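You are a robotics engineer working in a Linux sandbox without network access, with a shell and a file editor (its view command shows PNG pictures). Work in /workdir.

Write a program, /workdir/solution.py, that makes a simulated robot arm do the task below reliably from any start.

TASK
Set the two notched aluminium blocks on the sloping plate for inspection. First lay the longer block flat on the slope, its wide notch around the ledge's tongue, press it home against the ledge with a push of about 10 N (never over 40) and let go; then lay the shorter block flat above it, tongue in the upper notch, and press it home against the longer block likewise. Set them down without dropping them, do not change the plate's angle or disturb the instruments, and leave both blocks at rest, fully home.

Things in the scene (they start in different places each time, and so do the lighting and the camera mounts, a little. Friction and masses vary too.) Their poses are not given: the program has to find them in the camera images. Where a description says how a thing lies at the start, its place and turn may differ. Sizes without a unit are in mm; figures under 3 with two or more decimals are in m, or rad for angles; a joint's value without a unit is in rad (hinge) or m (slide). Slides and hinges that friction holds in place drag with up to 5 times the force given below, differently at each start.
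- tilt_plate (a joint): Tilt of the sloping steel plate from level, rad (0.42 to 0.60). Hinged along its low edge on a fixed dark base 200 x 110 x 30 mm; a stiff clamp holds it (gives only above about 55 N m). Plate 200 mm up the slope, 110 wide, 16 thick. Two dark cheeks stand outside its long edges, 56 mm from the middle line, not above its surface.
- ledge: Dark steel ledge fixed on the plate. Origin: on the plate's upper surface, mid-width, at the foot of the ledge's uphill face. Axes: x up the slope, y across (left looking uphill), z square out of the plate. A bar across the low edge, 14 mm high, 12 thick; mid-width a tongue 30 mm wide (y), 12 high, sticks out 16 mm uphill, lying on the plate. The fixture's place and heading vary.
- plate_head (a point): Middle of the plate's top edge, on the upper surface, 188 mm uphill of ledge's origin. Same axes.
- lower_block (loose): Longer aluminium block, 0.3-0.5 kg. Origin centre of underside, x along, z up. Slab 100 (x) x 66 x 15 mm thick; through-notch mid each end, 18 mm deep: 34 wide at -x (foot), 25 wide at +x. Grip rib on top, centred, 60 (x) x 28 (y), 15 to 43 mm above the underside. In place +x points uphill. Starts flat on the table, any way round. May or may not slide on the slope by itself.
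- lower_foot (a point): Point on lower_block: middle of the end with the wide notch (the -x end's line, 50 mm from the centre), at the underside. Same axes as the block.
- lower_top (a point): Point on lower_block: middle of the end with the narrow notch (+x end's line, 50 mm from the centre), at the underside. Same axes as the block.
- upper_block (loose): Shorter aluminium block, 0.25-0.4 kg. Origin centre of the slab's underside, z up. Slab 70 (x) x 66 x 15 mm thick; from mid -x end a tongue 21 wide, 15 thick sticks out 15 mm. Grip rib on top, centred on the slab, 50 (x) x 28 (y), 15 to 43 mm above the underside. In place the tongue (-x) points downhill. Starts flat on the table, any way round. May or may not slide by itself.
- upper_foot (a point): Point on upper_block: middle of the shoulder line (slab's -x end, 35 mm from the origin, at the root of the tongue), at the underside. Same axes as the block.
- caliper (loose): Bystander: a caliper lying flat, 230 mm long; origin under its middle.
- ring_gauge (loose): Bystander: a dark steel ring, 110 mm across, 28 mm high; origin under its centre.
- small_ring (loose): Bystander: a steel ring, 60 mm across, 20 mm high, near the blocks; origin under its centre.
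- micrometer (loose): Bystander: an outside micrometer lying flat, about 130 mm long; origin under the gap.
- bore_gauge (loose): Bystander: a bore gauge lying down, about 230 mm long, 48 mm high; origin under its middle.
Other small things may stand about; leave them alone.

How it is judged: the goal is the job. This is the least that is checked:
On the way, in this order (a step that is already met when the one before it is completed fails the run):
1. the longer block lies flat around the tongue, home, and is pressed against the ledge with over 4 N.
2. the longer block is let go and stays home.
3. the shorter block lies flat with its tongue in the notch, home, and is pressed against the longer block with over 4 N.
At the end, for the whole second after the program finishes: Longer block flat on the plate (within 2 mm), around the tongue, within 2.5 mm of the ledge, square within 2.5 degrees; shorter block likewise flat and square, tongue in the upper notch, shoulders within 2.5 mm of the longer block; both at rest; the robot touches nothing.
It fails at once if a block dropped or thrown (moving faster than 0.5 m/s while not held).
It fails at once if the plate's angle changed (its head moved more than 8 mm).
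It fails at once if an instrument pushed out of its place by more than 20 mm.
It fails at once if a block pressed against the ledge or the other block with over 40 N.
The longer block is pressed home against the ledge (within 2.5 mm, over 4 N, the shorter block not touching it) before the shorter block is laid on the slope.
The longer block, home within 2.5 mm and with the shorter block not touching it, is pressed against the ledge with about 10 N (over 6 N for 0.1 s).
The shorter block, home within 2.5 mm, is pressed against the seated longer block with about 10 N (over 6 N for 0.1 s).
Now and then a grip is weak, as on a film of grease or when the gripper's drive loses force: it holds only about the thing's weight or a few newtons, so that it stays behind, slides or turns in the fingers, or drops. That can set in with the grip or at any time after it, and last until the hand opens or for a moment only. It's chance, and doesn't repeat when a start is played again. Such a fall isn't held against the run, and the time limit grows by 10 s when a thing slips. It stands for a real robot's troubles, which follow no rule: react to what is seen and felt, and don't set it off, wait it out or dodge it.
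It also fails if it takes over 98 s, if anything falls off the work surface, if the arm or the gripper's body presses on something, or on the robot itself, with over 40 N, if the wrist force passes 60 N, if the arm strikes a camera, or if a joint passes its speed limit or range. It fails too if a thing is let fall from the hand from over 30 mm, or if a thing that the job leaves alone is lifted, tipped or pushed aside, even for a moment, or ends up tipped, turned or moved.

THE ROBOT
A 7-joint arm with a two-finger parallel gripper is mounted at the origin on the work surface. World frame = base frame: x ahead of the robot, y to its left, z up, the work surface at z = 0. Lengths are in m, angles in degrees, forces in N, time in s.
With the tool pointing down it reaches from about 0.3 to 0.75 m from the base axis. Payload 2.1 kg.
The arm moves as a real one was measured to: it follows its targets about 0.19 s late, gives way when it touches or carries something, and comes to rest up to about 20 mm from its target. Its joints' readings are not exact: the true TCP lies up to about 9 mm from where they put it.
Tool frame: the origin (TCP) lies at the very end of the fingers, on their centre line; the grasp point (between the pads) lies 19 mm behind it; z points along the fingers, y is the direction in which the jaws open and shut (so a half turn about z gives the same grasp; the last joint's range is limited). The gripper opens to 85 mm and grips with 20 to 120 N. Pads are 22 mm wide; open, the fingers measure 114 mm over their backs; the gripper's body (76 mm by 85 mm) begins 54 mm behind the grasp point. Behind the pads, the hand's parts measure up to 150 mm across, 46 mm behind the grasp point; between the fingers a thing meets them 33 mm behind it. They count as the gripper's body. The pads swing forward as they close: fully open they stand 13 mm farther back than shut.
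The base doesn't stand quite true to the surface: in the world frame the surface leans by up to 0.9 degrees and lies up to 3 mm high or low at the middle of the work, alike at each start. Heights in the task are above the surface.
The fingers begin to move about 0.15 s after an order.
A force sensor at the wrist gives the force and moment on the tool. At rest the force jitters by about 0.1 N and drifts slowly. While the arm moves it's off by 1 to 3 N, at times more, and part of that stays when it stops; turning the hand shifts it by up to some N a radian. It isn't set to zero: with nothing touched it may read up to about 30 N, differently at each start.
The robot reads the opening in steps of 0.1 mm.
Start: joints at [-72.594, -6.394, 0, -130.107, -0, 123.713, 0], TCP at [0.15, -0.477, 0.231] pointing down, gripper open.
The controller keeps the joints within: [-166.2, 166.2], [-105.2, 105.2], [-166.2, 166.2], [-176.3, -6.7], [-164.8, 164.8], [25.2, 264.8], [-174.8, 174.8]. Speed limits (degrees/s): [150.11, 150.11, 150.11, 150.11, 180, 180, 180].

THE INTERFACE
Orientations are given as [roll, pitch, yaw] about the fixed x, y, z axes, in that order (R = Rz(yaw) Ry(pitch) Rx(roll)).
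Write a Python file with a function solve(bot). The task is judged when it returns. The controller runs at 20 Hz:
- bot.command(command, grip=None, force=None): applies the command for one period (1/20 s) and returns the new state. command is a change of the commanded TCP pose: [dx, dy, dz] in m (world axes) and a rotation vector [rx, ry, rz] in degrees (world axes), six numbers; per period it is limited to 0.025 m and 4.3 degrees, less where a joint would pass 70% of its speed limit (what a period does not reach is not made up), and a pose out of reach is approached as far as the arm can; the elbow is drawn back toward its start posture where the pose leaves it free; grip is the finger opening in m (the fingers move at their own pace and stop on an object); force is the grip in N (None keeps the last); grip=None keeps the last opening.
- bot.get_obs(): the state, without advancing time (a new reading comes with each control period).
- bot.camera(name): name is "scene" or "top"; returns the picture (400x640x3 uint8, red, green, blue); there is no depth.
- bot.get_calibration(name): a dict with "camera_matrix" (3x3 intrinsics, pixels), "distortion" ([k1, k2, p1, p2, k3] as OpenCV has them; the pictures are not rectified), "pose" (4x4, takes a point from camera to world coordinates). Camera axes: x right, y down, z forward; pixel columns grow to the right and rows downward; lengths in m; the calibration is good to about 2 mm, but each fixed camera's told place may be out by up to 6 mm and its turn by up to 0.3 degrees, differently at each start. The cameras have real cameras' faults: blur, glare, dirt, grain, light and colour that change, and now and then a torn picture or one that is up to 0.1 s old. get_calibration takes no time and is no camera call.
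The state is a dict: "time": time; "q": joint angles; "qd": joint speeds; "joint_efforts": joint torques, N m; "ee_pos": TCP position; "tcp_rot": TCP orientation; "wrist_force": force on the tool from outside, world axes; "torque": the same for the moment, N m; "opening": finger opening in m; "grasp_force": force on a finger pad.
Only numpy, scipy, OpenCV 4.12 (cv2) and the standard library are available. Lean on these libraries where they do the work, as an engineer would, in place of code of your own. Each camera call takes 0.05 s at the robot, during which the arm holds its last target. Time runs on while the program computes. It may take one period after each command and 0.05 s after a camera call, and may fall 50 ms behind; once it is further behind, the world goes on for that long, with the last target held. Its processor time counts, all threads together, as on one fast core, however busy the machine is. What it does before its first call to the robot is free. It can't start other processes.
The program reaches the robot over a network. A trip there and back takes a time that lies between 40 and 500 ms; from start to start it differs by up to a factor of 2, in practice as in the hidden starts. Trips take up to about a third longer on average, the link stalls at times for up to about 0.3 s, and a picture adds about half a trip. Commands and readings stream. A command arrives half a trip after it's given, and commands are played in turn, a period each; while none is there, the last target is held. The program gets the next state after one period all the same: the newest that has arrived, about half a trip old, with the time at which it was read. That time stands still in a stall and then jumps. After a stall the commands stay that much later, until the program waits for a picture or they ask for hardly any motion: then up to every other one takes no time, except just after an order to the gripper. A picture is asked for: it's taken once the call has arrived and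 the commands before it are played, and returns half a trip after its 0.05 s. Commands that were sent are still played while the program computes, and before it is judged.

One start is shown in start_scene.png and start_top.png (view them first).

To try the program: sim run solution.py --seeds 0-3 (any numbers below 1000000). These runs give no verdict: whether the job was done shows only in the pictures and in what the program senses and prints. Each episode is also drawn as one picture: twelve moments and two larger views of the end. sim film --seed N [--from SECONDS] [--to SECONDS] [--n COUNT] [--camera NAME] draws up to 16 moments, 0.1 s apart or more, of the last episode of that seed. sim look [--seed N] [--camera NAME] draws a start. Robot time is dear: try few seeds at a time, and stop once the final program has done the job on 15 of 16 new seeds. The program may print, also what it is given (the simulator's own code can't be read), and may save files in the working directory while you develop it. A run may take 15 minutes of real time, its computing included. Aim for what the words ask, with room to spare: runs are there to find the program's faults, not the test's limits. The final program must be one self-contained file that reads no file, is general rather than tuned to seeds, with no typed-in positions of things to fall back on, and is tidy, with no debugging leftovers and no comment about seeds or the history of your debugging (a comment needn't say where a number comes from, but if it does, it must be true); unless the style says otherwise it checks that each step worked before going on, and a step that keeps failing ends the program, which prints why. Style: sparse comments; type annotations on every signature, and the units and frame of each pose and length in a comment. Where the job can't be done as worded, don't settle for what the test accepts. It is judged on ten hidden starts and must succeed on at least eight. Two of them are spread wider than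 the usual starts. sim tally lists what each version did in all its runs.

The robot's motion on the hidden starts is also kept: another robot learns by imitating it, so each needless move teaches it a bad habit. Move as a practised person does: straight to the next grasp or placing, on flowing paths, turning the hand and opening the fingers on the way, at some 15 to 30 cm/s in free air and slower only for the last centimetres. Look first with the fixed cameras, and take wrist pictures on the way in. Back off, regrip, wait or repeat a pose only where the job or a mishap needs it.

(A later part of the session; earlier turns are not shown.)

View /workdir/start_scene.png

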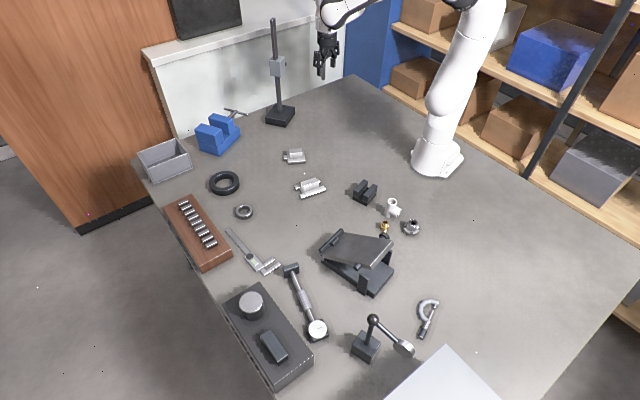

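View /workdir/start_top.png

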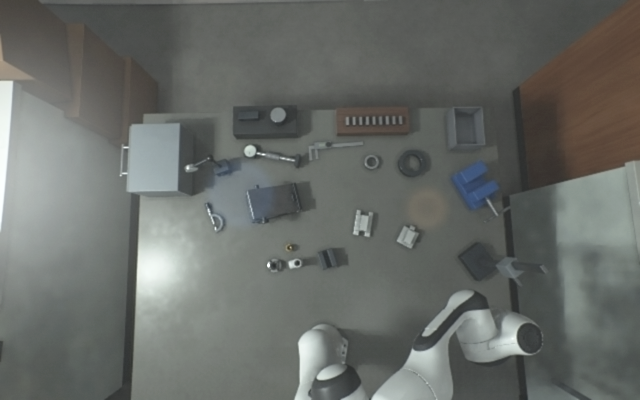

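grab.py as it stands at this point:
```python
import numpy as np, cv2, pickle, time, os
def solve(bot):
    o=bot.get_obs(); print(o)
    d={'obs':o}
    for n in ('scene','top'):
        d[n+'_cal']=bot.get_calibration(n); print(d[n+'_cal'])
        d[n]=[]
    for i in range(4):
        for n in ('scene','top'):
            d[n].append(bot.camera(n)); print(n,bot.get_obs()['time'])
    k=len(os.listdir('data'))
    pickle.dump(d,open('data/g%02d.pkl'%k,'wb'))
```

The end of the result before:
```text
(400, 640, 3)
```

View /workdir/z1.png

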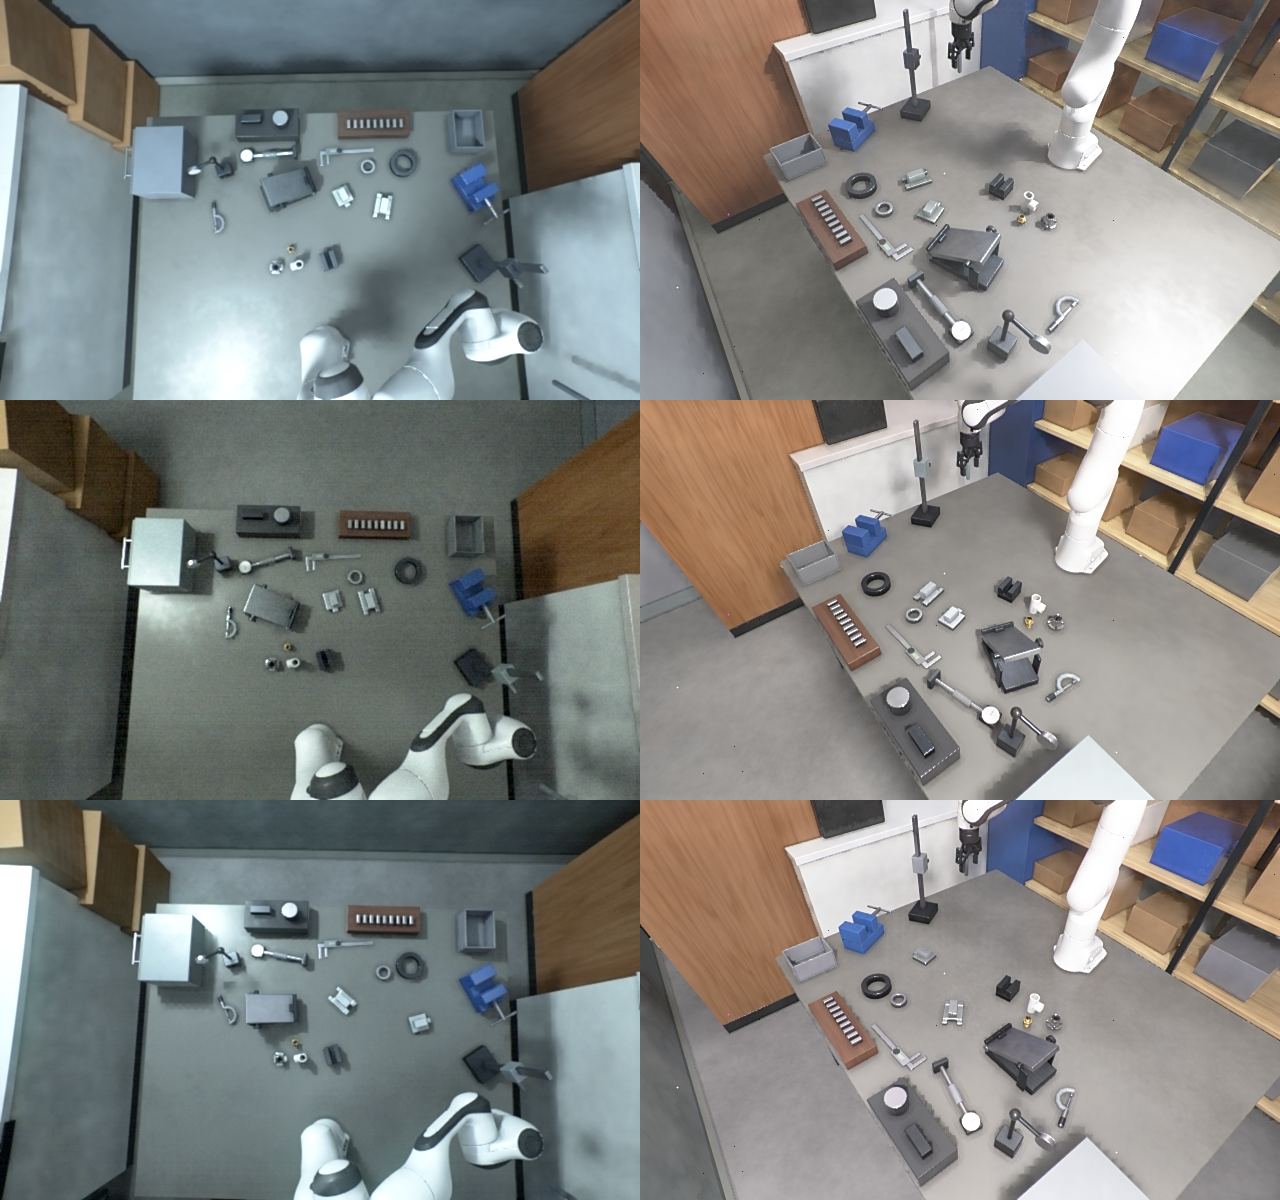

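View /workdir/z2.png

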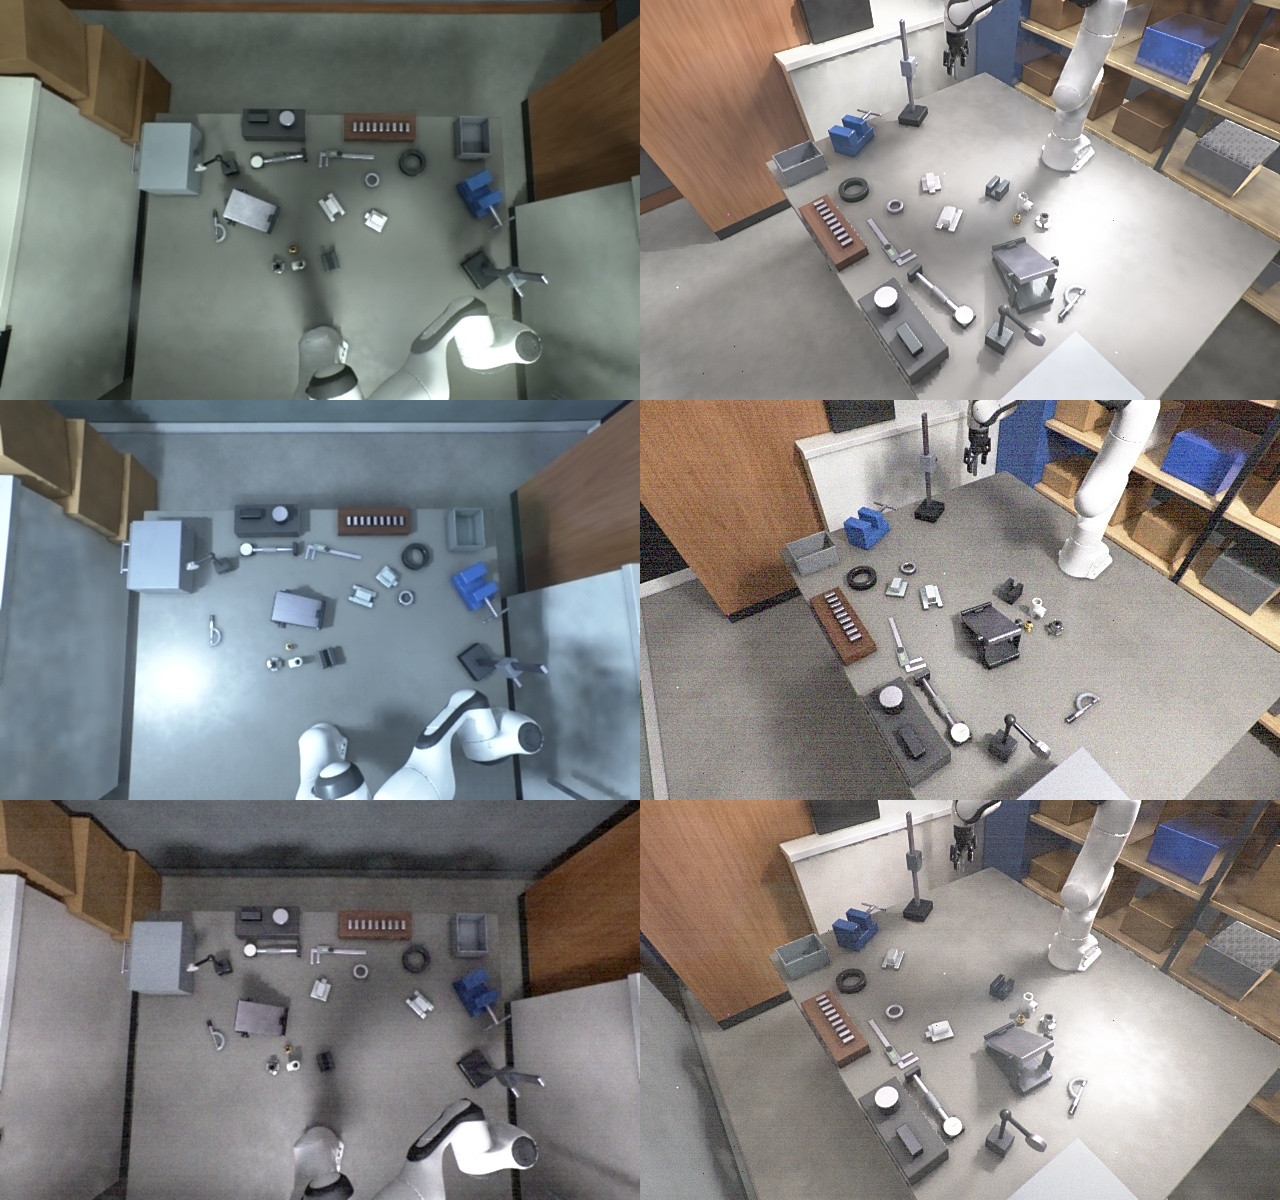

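```bash
cd /workdir; cat > grab.py <<'E'
import numpy as np, cv2, pickle, time, os
def solve(bot):
    o=bot.get_obs()
    d={'obs':o}
    for n in ('scene','top'):
        d[n+'_cal']=bot.get_calibration(n); print(d[n+'_cal']['pose'][:3,3].round(3),end=' ')
        d[n]=[]
    for i in range(2):
        for n in ('scene','top'):
            d[n].append(bot.camera(n))
    print(bot.get_obs()['time'])
    k=len(os.listdir('data'))
    pickle.dump(d,open('data/g%02d_%d.pkl'%(k,os.getpid()),'wb'))
E
for s in 1 2 3 4 5 6 7 8 9; do sim run grab.py --seeds $s | grep -v peaks; done; ls data
```

```text
seed 1: ran (2.29 s)
  printed:
    [0.987 0.596 0.95 ] [0.356 0.007 1.439] 0.925
1 run
seed 2: ran (2.41 s)
  printed:
    [1.002 0.627 0.973] [0.367 0.023 1.446] 1.0333
1 run
seed 3: ran (2.16 s)
  printed:
    [1.002 0.61  0.975] [0.381 0.007 1.445] 0.8
1 run
seed 4: ran (2.24 s)
  printed:
    [0.999 0.635 0.975] [ 0.359 -0.006  1.44 ] 0.875
1 run
seed 5: ran (2.06 s)
  printed:
    [0.99  0.606 0.975] [0.368 0.018 1.429] 0.7167
1 run
seed 6: ran (2.35 s)
  printed:
    [0.985 0.612 0.98 ] [ 0.395 -0.008  1.431] 0.95
1 run
seed 7: ran (2.1 s)
  printed:
    [0.976 0.604 0.949] [ 0.355 -0.002  1.421] 0.75
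1 run
seed 8: ran (2.47 s)
  printed:
    [1.016 0.618 0.949] [0.387 0.015 1.435] 1.0917
1 run
seed 9: ran (2.07 s)
  printed:
    [0.991 0.627 0.96 ] [0.367 0.006 1.443] 0.725
1 run
g00.pkl
g01_2003.pkl
g02_2210.pkl
g03_2417.pkl
g04_2625.pkl
g05_2832.pkl
g06_3039.pkl
g07_3247.pkl
g08_3454.pkl
g09_3661.pkl
```

```bash
cd /workdir; cat > rect.py <<'E'
import numpy as np, cv2, pickle, glob
def proj(cal,P):
    T=np.linalg.inv(cal['pose']); 
    return cv2.projectPoints(P.reshape(-1,3).astype(float),cv2.Rodrigues(T[:3,:3])[0],T[:3,3],cal['camera_matrix'],cal['distortion'])[0].reshape(P.shape[:-1]+(2,))
rows=[]
for f in sorted(glob.glob('data/g*'))[:10]:
    d=pickle.load(open(f,'rb'))
    X,Y=np.meshgrid(np.arange(0.75,0.3,-0.0015),np.arange(0.45,-0.5,-0.0015),indexing='ij')
    P=np.dstack([X,Y,0*X+0.015])
    r=[]
    for n in('top','scene'):
        m=proj(d[n+'_cal'],P).astype('f4')
        im=np.mean(d[n],0).astype('u1')
        r.append(cv2.remap(im,m,None,cv2.INTER_CUBIC)[...,::-1])
    rows.append(np.hstack(r))
cv2.imwrite('z1.png',np.vstack(rows[:5]));cv2.imwrite('z2.png',np.vstack(rows[5:]))
E
python3 rect.py
```

View /workdir/z1.png

View /workdir/z2.png

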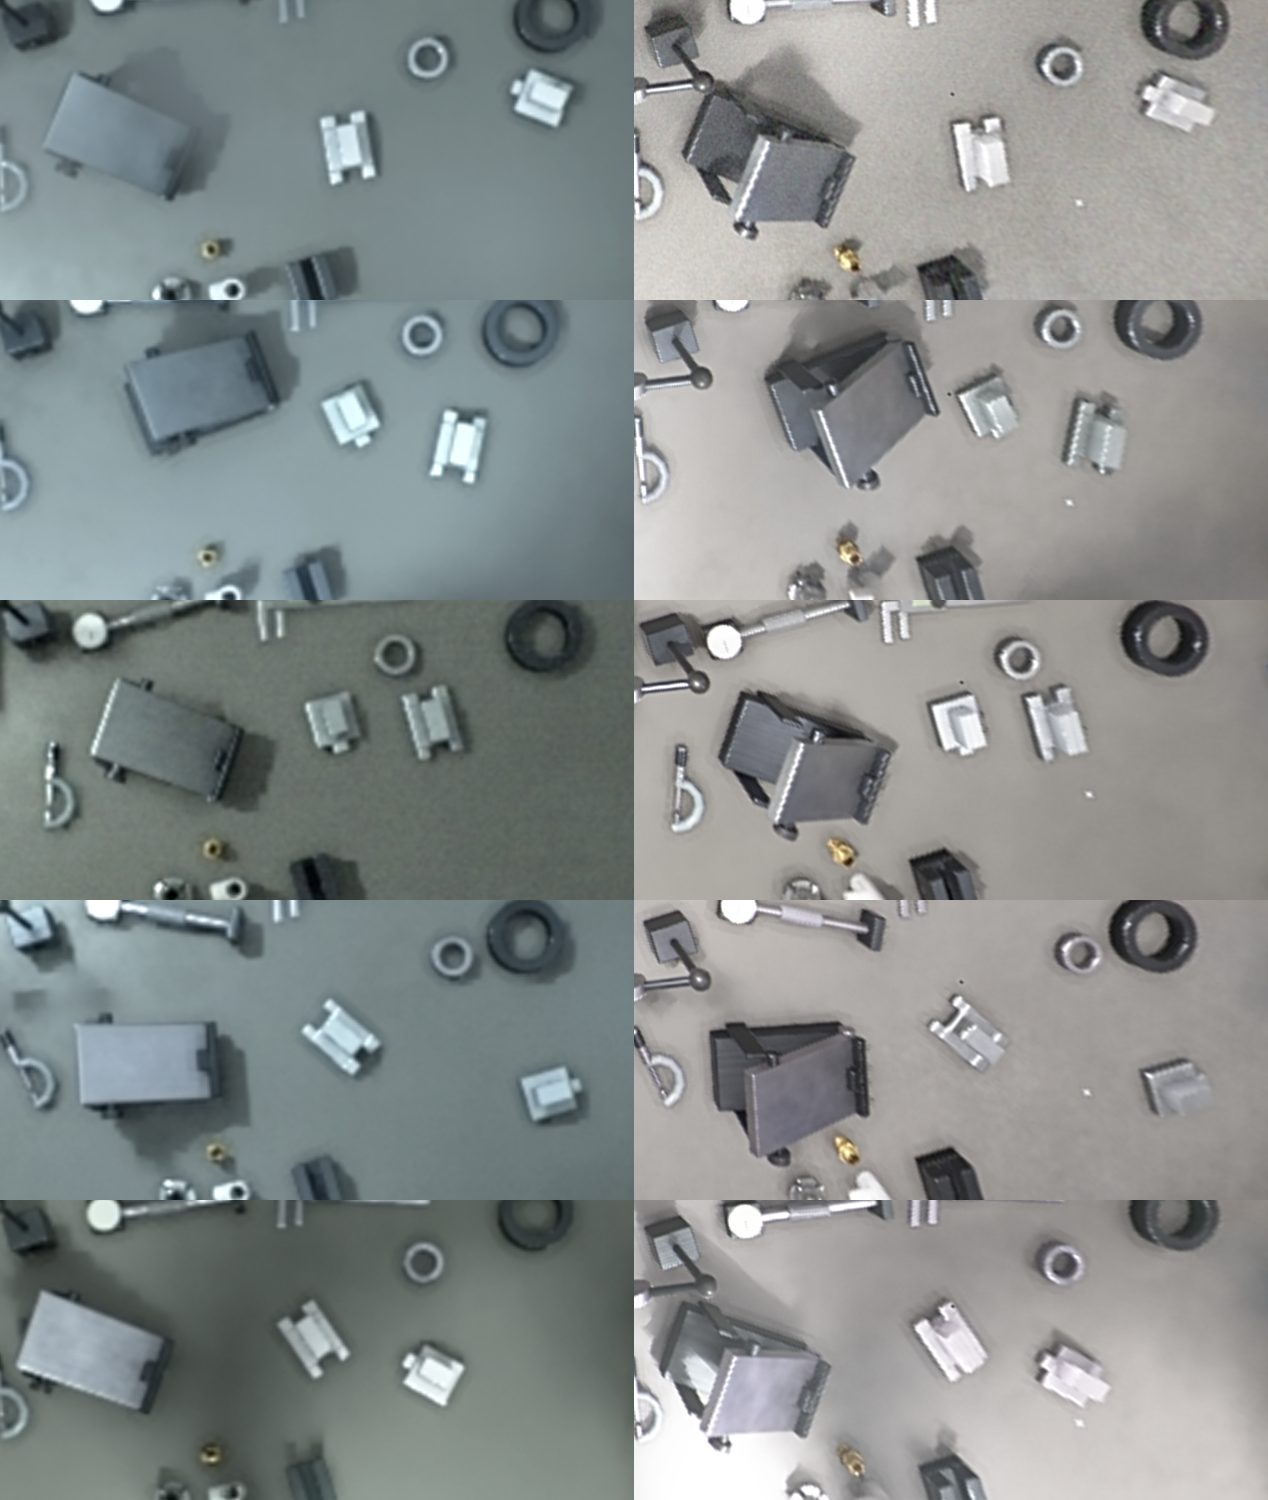

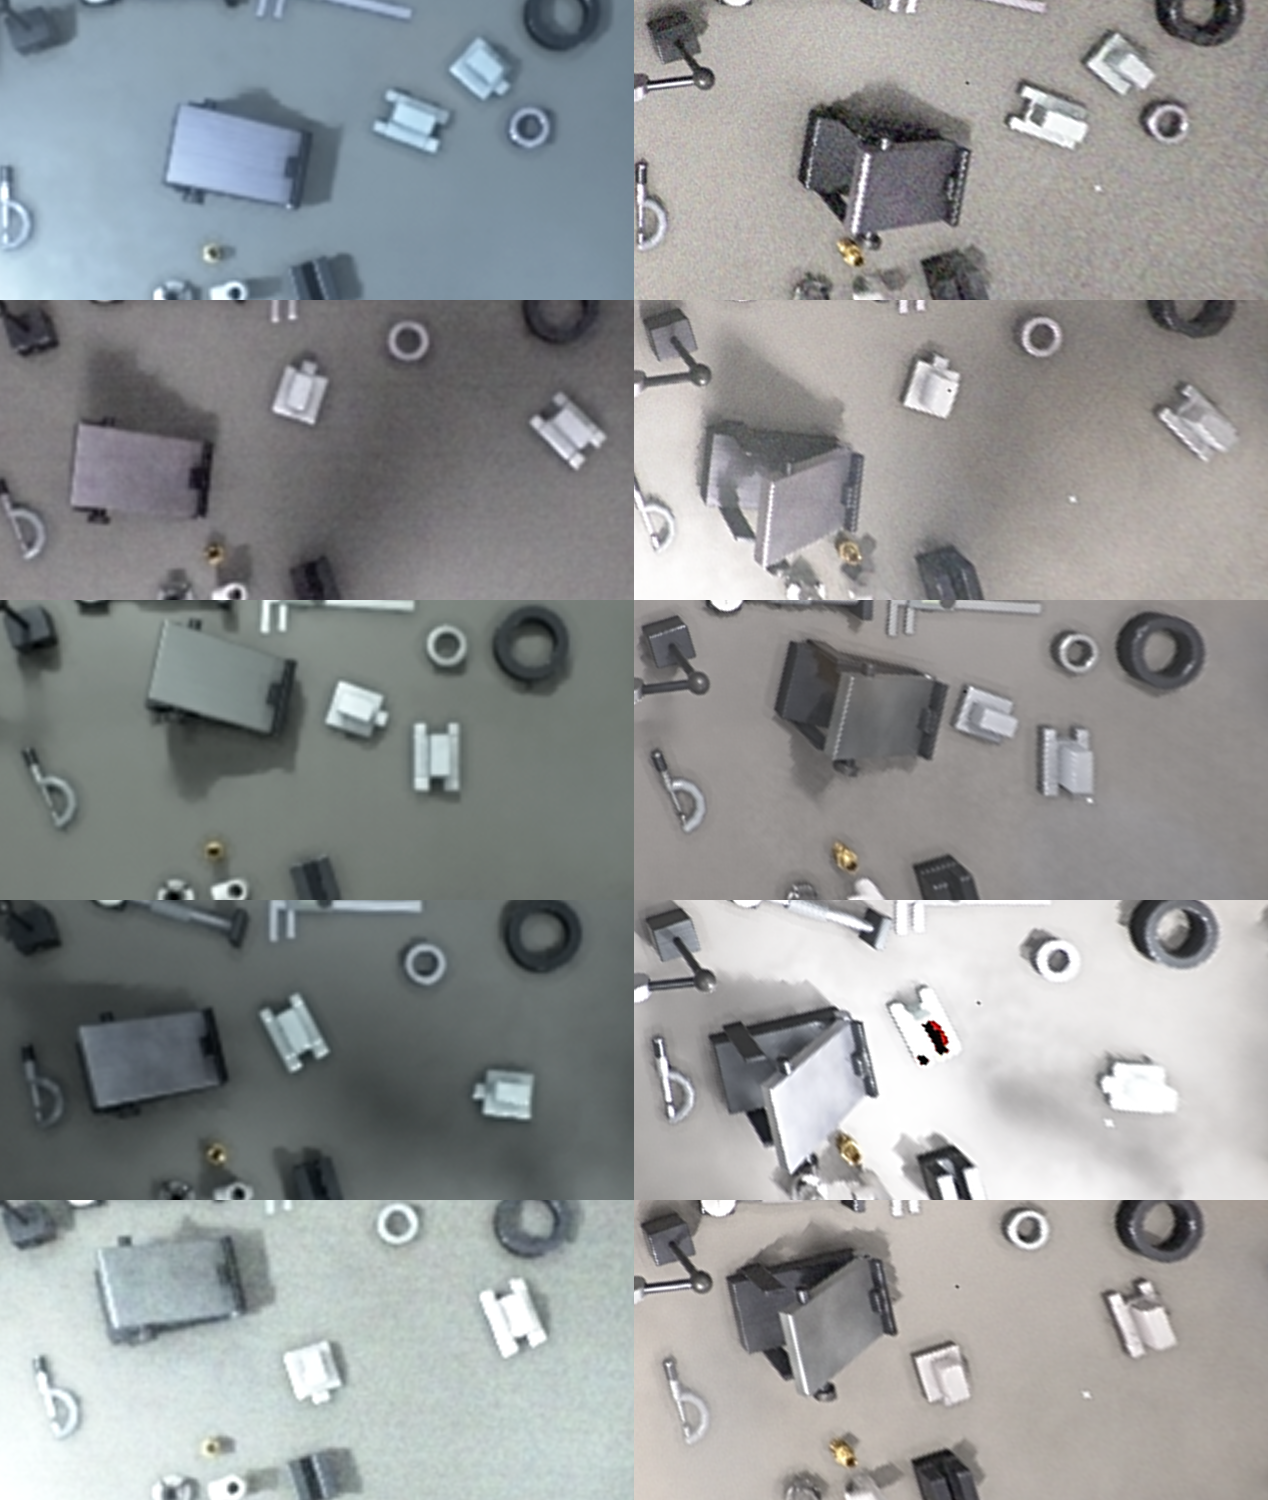

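```bash
cd /workdir; cat > crop.py <<'E'
import numpy as np, cv2, pickle, glob
from rect import proj
c=[(0.55,0.27),(0.61,0.145),(0.545,0.2),(0.505,0.22),(0.52,0.3),(0.51,0.1)]
o=[]
for f,p in zip(sorted(glob.glob('data/g*')),c):
    d=pickle.load(open(f,'rb'))
    u,v=proj(d['scene_cal'],np.array([[*p,0.06]]))[0].astype(int)
    im=np.mean(d['scene'],0).astype('u1')[v-45:v+45,u-48:u+48,::-1]
    im=(255*(im/255.)**0.7).astype('u1')
    o.append(cv2.resize(im,None,fx=6,fy=6,interpolation=cv2.INTER_CUBIC))
cv2.imwrite('z1.png',np.vstack([np.hstack(o[:3]),np.hstack(o[3:])]))
E
python3 crop.py
```

View /workdir/z1.png

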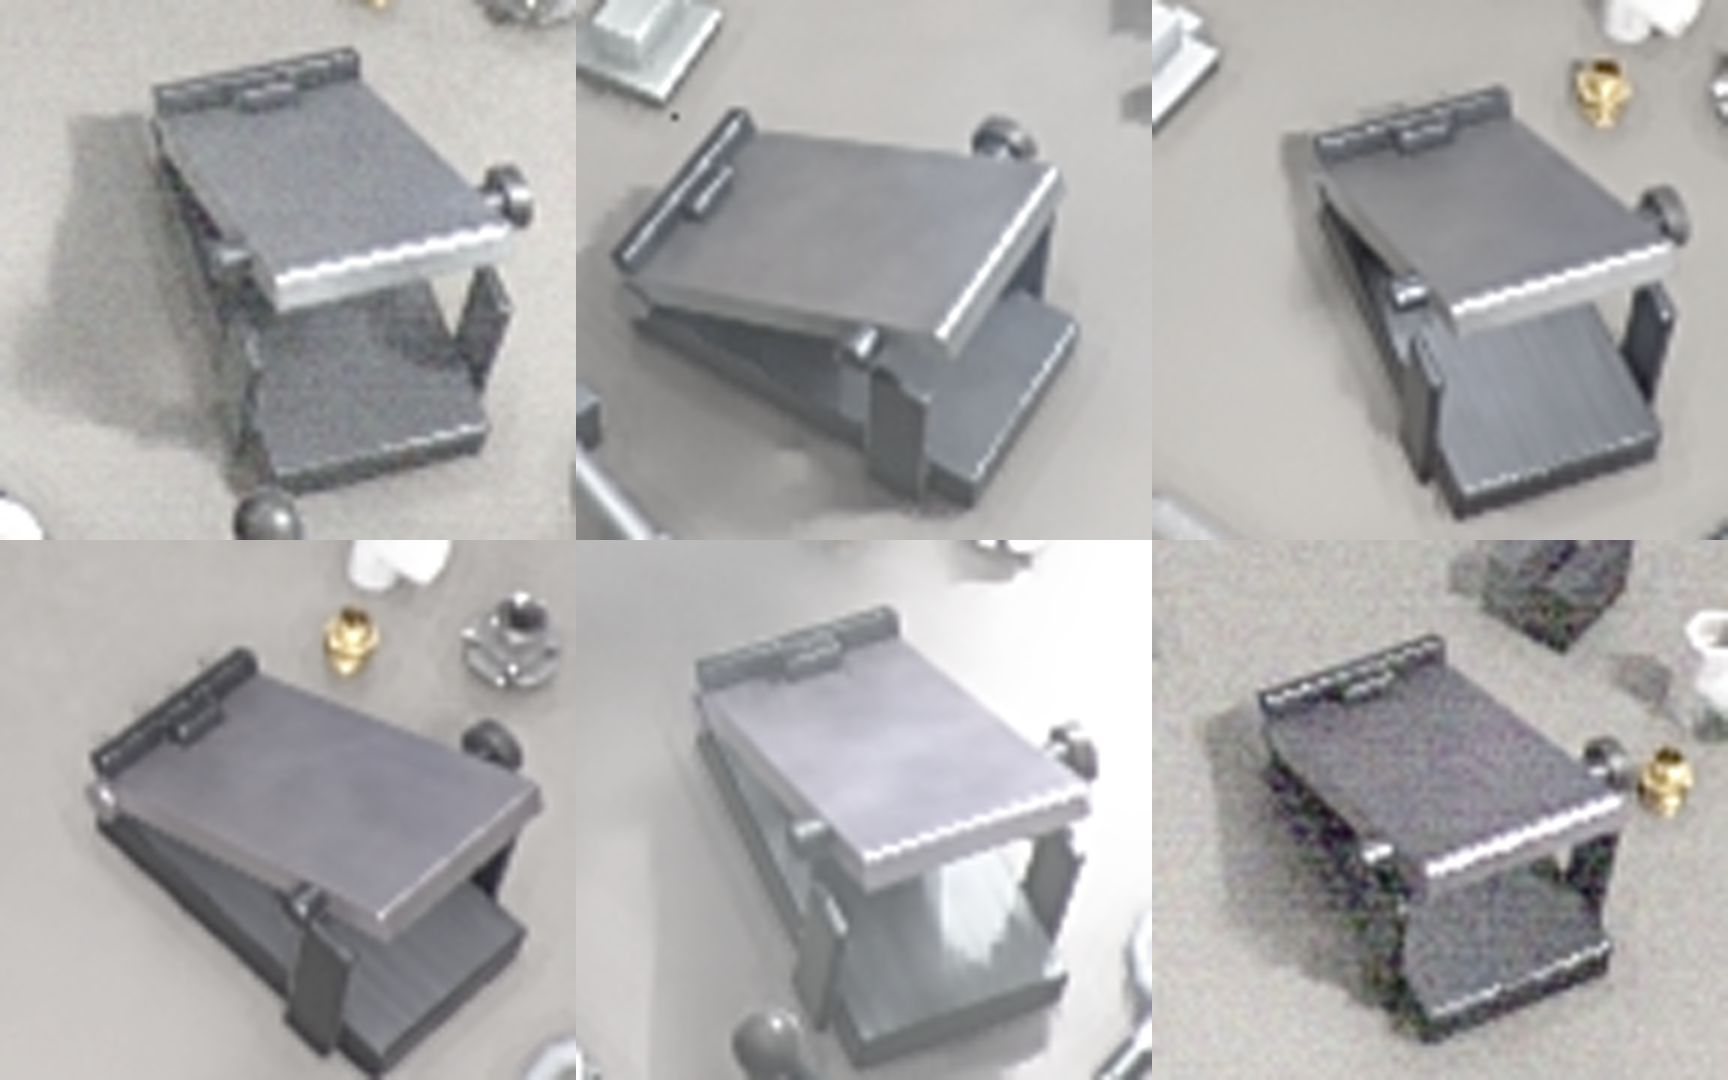

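```bash
cd /workdir; cat > vis.py <<'E'
from __future__ import annotations
import itertools
from dataclasses import dataclass
from typing import Any, Callable, Sequence
import cv2
import numpy as np
from scipy.ndimage import map_coordinates, maximum_filter
from scipy.optimize import least_squares
from scipy.spatial.transform import Rotation

Array = np.ndarray
cv2.setNumThreads(1)

def frame(pos=(0,0,0), yaw=0.0, tilt=0.0):
    c, s, ct, st = np.cos(yaw), np.sin(yaw), np.cos(tilt), np.sin(tilt)
    return np.array([[c*ct, -s, -c*st, pos[0]], [s*ct, c, -s*st, pos[1]], [st, 0, ct, pos[2]], [0, 0, 0, 1.0]])

def apply(T, p):
    return p @ T[:3,:3].T + T[:3,3]

class Solid:
    def __init__(self, boxes_mm, chunk=0.03, outline=True):
        b = np.array(boxes_mm, float).reshape(-1,3,2)/1000
        self.lo, self.hi = b[...,0], b[...,1]
        pts, dirs = [], []
        t = (np.arange(5)+0.5)/5
        for lo, hi in zip(self.lo, self.hi) if outline else ():
            for a in range(3):
                i, j = (a+1)%3, (a+2)%3
                cuts = np.unique(np.clip(b[:,a].ravel(), lo[a], hi[a]))
                for ci, cj in itertools.product((lo[i],hi[i]),(lo[j],hi[j])):
                    for s0, s1 in zip(cuts, cuts[1:]):
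                        if s1-s0 < 0.009: continue
                        q = np.zeros((4,3)); q[:,a]=(s0+s1)/2
                        q[:,i]=ci+1e-4*np.array([1,1,-1,-1]); q[:,j]=cj+1e-4*np.array([1,-1,1,-1])
                        if ((q[:,None]>self.lo)&(q[:,None]<self.hi)).all(2).any(1).sum()%2==0: continue
                        ends = np.linspace(s0+0.002, s1-0.002, int(np.ceil((s1-s0)/chunk))+1)
                        for e0, e1 in zip(ends, ends[1:]):
                            p = np.zeros((5,3)); p[:,a]=e0+(e1-e0)*t; p[:,i]=ci; p[:,j]=cj
                            if not any(np.allclose(p,o) for o in pts): pts.append(p)
        self.edges = np.array(pts).reshape(-1,5,3)
    def hides(self, pose, eye, pts):
        inv = np.linalg.inv(pose)
        p = apply(inv, pts)[:,None]; d = apply(inv, eye)-p
        d = d/np.linalg.norm(d,axis=2,keepdims=True)+1e-9
        a, b = (self.lo+3e-4-p)/d, (self.hi-3e-4-p)/d
        near, far = np.minimum(a,b).max(2), np.maximum(a,b).min(2)
        return ((near<far)&(far>0)).any(1)

LOWER = Solid([(-32,32,-33,33,0,15),(-50,-32,17,33,0,15),(-50,-32,-33,-17,0,15),(32,50,12.5,33,0,15),(32,50,-33,-12.5,0,15),(-30,30,-14,14,15,43)])
UPPER = Solid([(-35,35,-33,33,0,15),(-50,-35,-10.5,10.5,0,15),(-25,25,-14,14,15,43)])
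PLATE = Solid([(-12,188,-55,55,-16,0),(-12,0,-55,55,0,14),(0,16,-15,15,0,12)],0.04)
BASE = Solid([(-5,195,-55,55,0,30)],0.05)
CHEEKS = Solid([(135,170,56,64,0,90),(135,170,-64,-56,0,90)],outline=False)
HINGE=[0.0,0.038,0.012,0.008]
def fixture_parts(p):
    base = frame((p[0],p[1],0), p[2])
    return [(PLATE, base@frame((HINGE[0],0,HINGE[1]),0,p[3])@frame((HINGE[2],0,HINGE[3]))),(BASE,base),(CHEEKS,base)]

class View:
    def __init__(self, cal, images):
        self.K, self.dist, self.inv = cal['camera_matrix'], cal['distortion'], np.linalg.inv(cal['pose'])
        self.eye = cal['pose'][:3,3]
        self.image = np.mean([np.sqrt(i.astype('f4')+10) for i in images],0)
        s = cv2.GaussianBlur(self.image,(0,0),0.6)
        self.gx, self.gy = cv2.Scharr(s,-1,1,0)/32, cv2.Scharr(s,-1,0,1)/32
        self.noise = float(np.median(np.abs(self.gx.mean(2)[100:300:2,160:480:2])))*1.5
    def project(self, pts):
        c = apply(self.inv, pts); xy = c[...,:2]/c[...,2:]
        k1,k2,p1,p2,k3 = self.dist
        x,y = xy[...,0], xy[...,1]; r = x*x+y*y
        f = 1+r*(k1+r*(k2+r*k3))
        return np.stack([self.K[0,0]*(x*f+2*p1*x*y+p2*(r+2*x*x))+self.K[0,2], self.K[1,1]*(y*f+p1*(r+2*y*y)+2*p2*x*y)+self.K[1,2]],-1)
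    def visible(self, parts, others=()):
        e = edges_of(parts); flat = e[:,::2].reshape(-1,3)
        hid = np.any([s.hides(T,self.eye,flat) for s,T in [*parts,*others]],0).reshape(-1,3)
        px = self.project(e[:,[0,4]]); d = px[:,1]-px[:,0]; L = np.linalg.norm(d,axis=1)*1.25
        keep = ~hid.any(1)&(L>2.0)
        n = np.stack([-d[:,1],d[:,0]],1)/(L[:,None]/1.25+1e-9)
        return keep, n[keep], L[keep]
    def contrast(self, px, n, offs):
        m = (px[:,None]+offs[None,:,None,None]*n[:,None,None]).astype('f4').reshape(len(px),-1,2)
        g = sum(cv2.remap(G,m,None,cv2.INTER_CUBIC).reshape(len(px),len(offs),5,3).mean(2)*n[:,k,None,None] for k,G in enumerate((self.gx,self.gy)))
        return np.sqrt((g*g).mean(2))

def edges_of(parts):
    return np.concatenate([apply(T,s.edges) for s,T in parts])

CELL=0.004; X0,Y0=0.1,-0.75; NX,NY=225,330; PAD=56; LAYER=0.012; NB=8
class Search:
    def __init__(self, view):
        self.view=view; self.cache={}
        gx,gy = view.gx.mean(2), view.gy.mean(2)
        c = max(0.12, 2.5*view.noise)
        m2 = gx*gx+gy*gy
        w = 1/(m2+c*c)
        c2, s2 = (gx*gx-gy*gy)*w, 2*gx*gy*w
        self.field = cv2.GaussianBlur(np.dstack([c2,s2]),(0,0),0.7)
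        X,Y = np.meshgrid(X0+CELL*np.arange(NX,dtype='f4'),Y0+CELL*np.arange(NY,dtype='f4'),indexing='ij')
        self.grid = np.dstack([X,Y,0*X]); self.layers={}
    def plane(self, layer, k):
        if layer not in self.layers:
            m = cv2.resize(self.view.project(self.grid+[0,0,layer*LAYER]).astype('f4'),(NY,NX))
            self.layers[layer]=cv2.remap(self.field,m,None,cv2.INTER_LINEAR)
        if (layer,k) not in self.cache:
            f=self.layers[layer]; a=2*np.pi*k/NB
            self.cache[layer,k]=f[...,0]*np.float32(np.cos(a))+f[...,1]*np.float32(np.sin(a))
        return self.cache[layer,k]
    def scores(self, parts, centre, win):
        keep,n,L = self.view.visible(parts)
        e = edges_of(parts)[keep]
        ks = np.rint(np.arctan2(n[:,1],n[:,0])/np.pi*NB).astype(int)%NB
        i0,i1,j0,j1=win
        out=np.zeros((i1-i0,j1-j0),'f4'); cnt=0
        for seg,k,l in zip(e,ks,L):
            for p in (seg[1::2] if l>5 else seg[2:3]):
                layer=int(round(p[2]/LAYER))
                q=p+(self.view.eye-p)*(layer*LAYER-p[2])/(self.view.eye[2]-p[2])
                di,dj=int(round((q[0]-centre[0])/CELL)),int(round((q[1]-centre[1])/CELL))
                out+=self.plane(layer,k)[i0+di:i1+di,j0+dj:j1+dj]; cnt+=1
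        return out/cnt

def propose(searches, model, shapes, centre, count):
    win=(PAD-4,NX-PAD+4,PAD,NY-PAD)
    win=(PAD,NX-PAD,PAD,NY-PAD)
    maps=np.array([sum(cv2.dilate(s.scores(model([*centre,*sh]),centre,win),np.ones((3,3),'u1')) for s in searches) for sh in shapes])
    out=[]
    for _ in range(count):
        k,i,j=np.unravel_index(maps.argmax(),maps.shape)
        out.append((maps[k,i,j],np.array([X0+CELL*(i+win[0]),Y0+CELL*(j+win[2]),*shapes[k]])))
        near=np.abs((np.array(shapes)[:,0]-shapes[k][0]+np.pi)%(2*np.pi)-np.pi)<0.4
        maps[near,max(i-6,0):i+7,max(j-6,0):j+7]=-1
    return out

def refine(views, model, p0, sigma, shift_sigma=0.005, reaches=(3,2.5,1.5,1.2,1.0), others=(), shifts=None):
    n=len(p0); sh0=np.zeros((len(views),3)) if shifts is None else np.array(shifts)
    x0=np.r_[p0,sh0.ravel()]; x=x0.copy()
    sig=np.r_[sigma,[shift_sigma]*3*len(views)]
    for reach in reaches:
        offs=np.linspace(-reach-1,reach+1,int(8*(reach+1))+1)
        parts=model(x[:n]); e=edges_of(parts)
        de=[(edges_of(model(x[:n]+1e-4*np.eye(n)[k]))[:,2]-e[:,2]) for k in range(n)]
        J,R,W,score=[],[],[],[]
        for vi,v in enumerate(views):
            keep,nr,L=v.visible(parts,others)
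            ek=e[keep]+x[n+3*vi:n+3*vi+3]; px=v.project(ek)
            g=v.contrast(px,nr,offs)
            peak=np.zeros(g.shape,bool); peak[:,1:-1]=(g[:,1:-1]>=g[:,:-2])&(g[:,1:-1]>g[:,2:])
            c=max(0.15,2*v.noise)
            q=g/(g+c)
            best=np.clip((q*peak*np.exp(-0.5*(offs/reach)**2)).argmax(1),1,len(offs)-2); r=np.arange(len(g))
            a,b,cc=g[r,best-1],g[r,best],g[r,best+1]
            off=offs[best]+(offs[1]-offs[0])*np.clip(0.5*(a-cc)/(a-2*b+cc-1e-9),-1,1)
            w=peak[r,best]*(b*b/(b*b+c*c))*np.minimum(L,8)/8
            j=np.zeros((len(g),len(x)))
            for k in range(n): j[:,k]=((v.project(ek[:,2]+de[k][keep])-px[:,2])*nr).sum(1)/1e-4
            for k in range(3): j[:,n+3*vi+k]=((v.project(ek[:,2]+1e-4*np.eye(3)[k])-px[:,2])*nr).sum(1)/1e-4
            J.append(j);R.append(off);W.append(w)
            score.append((w*np.exp(-0.5*(off/0.5)**2)).sum()/(np.minimum(L,8)/8).sum())
        J,R,W=np.concatenate(J),np.concatenate(R),np.concatenate(W)
        dx=np.zeros(len(x))
        for _ in range(6):
            w=W/(1+((R-J@dx)/(0.4*reach))**2)/0.4**2
            H=J.T@(J*w[:,None])+np.diag(sig**-2.0)
            dx=np.linalg.solve(H,J.T@(w*R)+(x0-x)/sig**2)
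        x=x+dx
    return x[:n],x[n:].reshape(-1,3),np.array(score),np.sqrt(np.diag(np.linalg.inv(H)))[:n]
E
cat > dbg.py <<'E'
import numpy as np, cv2
from vis import *
def overlay(v,parts,shift=0,half=48,z=6,others=()):
    keep,n,L=v.visible(parts,others); e=edges_of(parts); px=v.project(e[keep]+shift)
    u,w=v.project(e.reshape(-1,3).mean(0)).astype(int)
    im=np.clip(v.image**2-10,0,255)[...,::-1]
    im=cv2.getRectSubPix(np.ascontiguousarray(im),(2*half+1,2*half+1),(float(u),float(w)))
    im=(255*((im-im.min())/(im.max()-im.min()))**0.8).astype('u1')
    im=cv2.resize(im,None,fx=z,fy=z,interpolation=cv2.INTER_CUBIC)
    for p in px.reshape(-1,2):
        q=(p-[u-half,w-half]+0.5)*z-0.5
        cv2.circle(im,(int(round(q[0])),int(round(q[1]))),1,(0,0,255),-1)
    return im
def grid(ims,n):
    while len(ims)%n: ims.append(0*ims[0])
    return np.vstack([np.hstack(ims[i:i+n]) for i in range(0,len(ims),n)])
E
cat > t1.py <<'E'
from dbg import *
import pickle,glob,time
np.set_printoptions(precision=4,suppress=True,linewidth=200)
ims=[];res=[]
for f in sorted(glob.glob('data/g*')):
    d=pickle.load(open(f,'rb')); t=time.time()
    V=[View(d[n+'_cal'],d[n]) for n in('scene','top')]; S=[Search(v) for v in V]
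    c=propose(S,fixture_parts,[(a,t) for a in np.radians(np.arange(0,360,5)) for t in(.45,.51,.57)],(0.53,0.1),4)
    t1=time.time()-t
    r=[refine(V,fixture_parts,p,[.02,.02,.1,.06]) for s,p in c]
    print(f,t1,time.time()-t,[round(v.noise,3) for v in V])
    for (s,p),q in zip(c,r): print('  ',round(s,2),p,q[0],q[2])
    b=max(r,key=lambda q:q[2].sum()); res.append(b)
    ims+=[overlay(v,fixture_parts(b[0]),s,z=4) for v,s in zip(V,b[1])]
pickle.dump(res,open('fix.pkl','wb'))
cv2.imwrite('z1.png',grid(ims,4))
E
OMP_NUM_THREADS=1 python3 t1.py
```

View /workdir/z1.png

```text
data/g00.pkl 4.281177759170532 4.411487102508545 [0.072, 0.03]
   0.92 [0.492  0.17   1.1345 0.57  ] [0.4972 0.1766 1.172  0.6095] [0.5947 0.4776]
   0.74 [0.58   0.338  4.2761 0.45  ] [0.5779 0.3461 4.2939 0.4276] [0.3208 0.3427]
   0.63 [0.504  0.198  1.1345 0.51  ] [0.5089 0.195  1.1607 0.5298] [0.2704 0.4383]
   0.6 [0.484  0.142  1.2217 0.45  ] [0.4858 0.1469 1.2024 0.4866] [0.3576 0.3507]
data/g01_2003.pkl 1.8594729900360107 1.990954875946045 [0.042, 0.036]
   1.23 [0.64   0.054  1.9199 0.51  ] [0.6414 0.0539 1.926  0.5072] [0.6589 0.5416]
   0.81 [0.636  0.082  2.0071 0.57  ] [0.6377 0.0764 1.9612 0.5615] [0.1861 0.5057]
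   0.74 [0.588  0.238  4.9742 0.45  ] [0.5882 0.2366 4.9212 0.4754] [0.2802 0.4263]
   0.73 [0.56   0.234  5.1487 0.51  ] [0.5561 0.2378 5.1223 0.4386] [0.2812 0.3128]
data/g02_2210.pkl 2.116077184677124 2.244896650314331 [0.036, 0.058]
   1.18 [0.5    0.114  1.2217 0.57  ] [0.5004 0.116  1.2411 0.5604] [0.6221 0.5008]
   0.92 [0.576  0.306  4.3633 0.45  ] [0.5752 0.3036 4.3642 0.403 ] [0.3506 0.5159]
   0.8 [0.568  0.274  4.3633 0.57  ] [0.5666 0.2817 4.3654 0.4992] [0.2043 0.6406]
   0.69 [0.492  0.086  1.2217 0.51  ] [0.4988 0.0949 1.2593 0.5267] [0.2841 0.5223]
data/g03_2417.pkl 1.9959609508514404 2.099243640899658 [0.042, 0.033]
   1.27 [0.504  0.13   1.6581 0.45  ] [0.508  0.1324 1.6465 0.4415] [0.7339 0.5584]
   0.99 [0.504  0.158  1.6581 0.51  ] [0.5063 0.1551 1.6383 0.4672] [0.4504 0.4799]
   0.86 [0.5    0.334  4.7997 0.45  ] [0.4991 0.3358 4.7348 0.3967] [0.3003 0.4861]
   0.71 [0.5    0.306  4.7124 0.51  ] [0.4993 0.3119 4.7267 0.4783] [0.2069 0.5093]
data/g04_2625.pkl 1.8457167148590088 1.978409767150879 [0.049, 0.038]
   1.35 [0.48   0.21   1.2217 0.57  ] [0.4816 0.2104 1.2327 0.5404] [0.5978 0.7146]
   0.82 [0.484  0.238  1.2217 0.57  ] [0.485  0.2344 1.2361 0.5394] [0.3251 0.6582]
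   0.71 [0.468  0.182  1.2217 0.45  ] [0.4717 0.1815 1.2379 0.477 ] [0.4025 0.4549]
   0.66 [0.74   0.158  6.1959 0.51  ] [0.7403 0.1487 6.2813 0.5378] [0.3041 0.4813]
data/g05_2832.pkl 1.833141565322876 1.9498627185821533 [0.104, 0.033]
   1.16 [0.492  0.002  1.3963 0.51  ] [ 0.4959 -0.0013  1.4068  0.4657] [0.5233 0.5632]
   0.82 [0.536  0.198  4.5379 0.45  ] [0.5361 0.1965 4.4999 0.457 ] [0.377  0.4882]
   0.8 [0.492  0.03   1.3963 0.57  ] [0.4971 0.016  1.4075 0.5283] [0.3478 0.4211]
   0.65 [0.524  0.126  4.5379 0.45  ] [0.5237 0.1333 4.5048 0.2783] [0.2571 0.4648]
data/g06_3039.pkl 1.7917594909667969 1.9370176792144775 [0.064, 0.068]
   0.95 [0.48   0.138  1.4835 0.57  ] [0.4801 0.1403 1.4813 0.5754] [0.4361 0.6133]
   0.65 [0.496  0.334  4.6251 0.45  ] [0.4975 0.3327 4.6029 0.438 ] [0.2655 0.5231]
   0.58 [0.476  0.166  1.4835 0.57  ] [0.4764 0.1625 1.4774 0.5674] [0.3739 0.4948]
   0.54 [0.752 0.134 0.    0.57 ] [ 0.7542  0.1379 -0.0177  0.5898] [0.2244 0.3219]
data/g07_3247.pkl 1.9869604110717773 2.084754467010498 [0.039, 0.028]
   1.18 [0.592 0.03  1.309 0.51 ] [0.5931 0.0318 1.3352 0.5052] [0.5596 0.5018]
   0.88 [0.652  0.214  4.3633 0.45  ] [0.6527 0.2132 4.3399 0.4881] [0.2213 0.4075]
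   0.85 [0.596 0.058 1.309 0.57 ] [0.5962 0.046  1.3173 0.5084] [0.3168 0.4165]
   0.74 [0.584 0.002 1.309 0.57 ] [ 0.5887 -0.0045  1.3665  0.4574] [0.301  0.3641]
data/g08_3454.pkl 1.7535290718078613 1.8895635604858398 [0.055, 0.042]
   1.26 [0.528  0.126  1.8326 0.57  ] [0.5299 0.1283 1.8104 0.5772] [0.6641 0.5843]
   0.81 [0.52   0.154  1.8326 0.57  ] [0.5224 0.1465 1.8164 0.5756] [0.4522 0.536 ]
   0.8 [0.5    0.326  4.7997 0.45  ] [0.4924 0.3207 4.8614 0.4354] [0.2889 0.4574]
   0.77 [0.5    0.126  1.6581 0.57  ] [0.518  0.1282 1.7716 0.5831] [0.465  0.4486]
data/g09_3661.pkl 1.818904161453247 1.9326884746551514 [0.048, 0.064]
   1.05 [0.628  0.102  1.8326 0.57  ] [0.6257 0.1013 1.7914 0.5712] [0.6128 0.4909]
   0.71 [0.6    0.302  4.8869 0.45  ] [0.6009 0.3032 4.9099 0.3979] [0.338  0.3762]
   0.67 [0.568  0.294  4.9742 0.45  ] [0.5719 0.2954 4.9526 0.4784] [0.3546 0.309 ]
   0.64 [0.62   0.13   2.0071 0.57  ] [0.6271 0.1265 2.0432 0.5907] [0.2829 0.3097]
```

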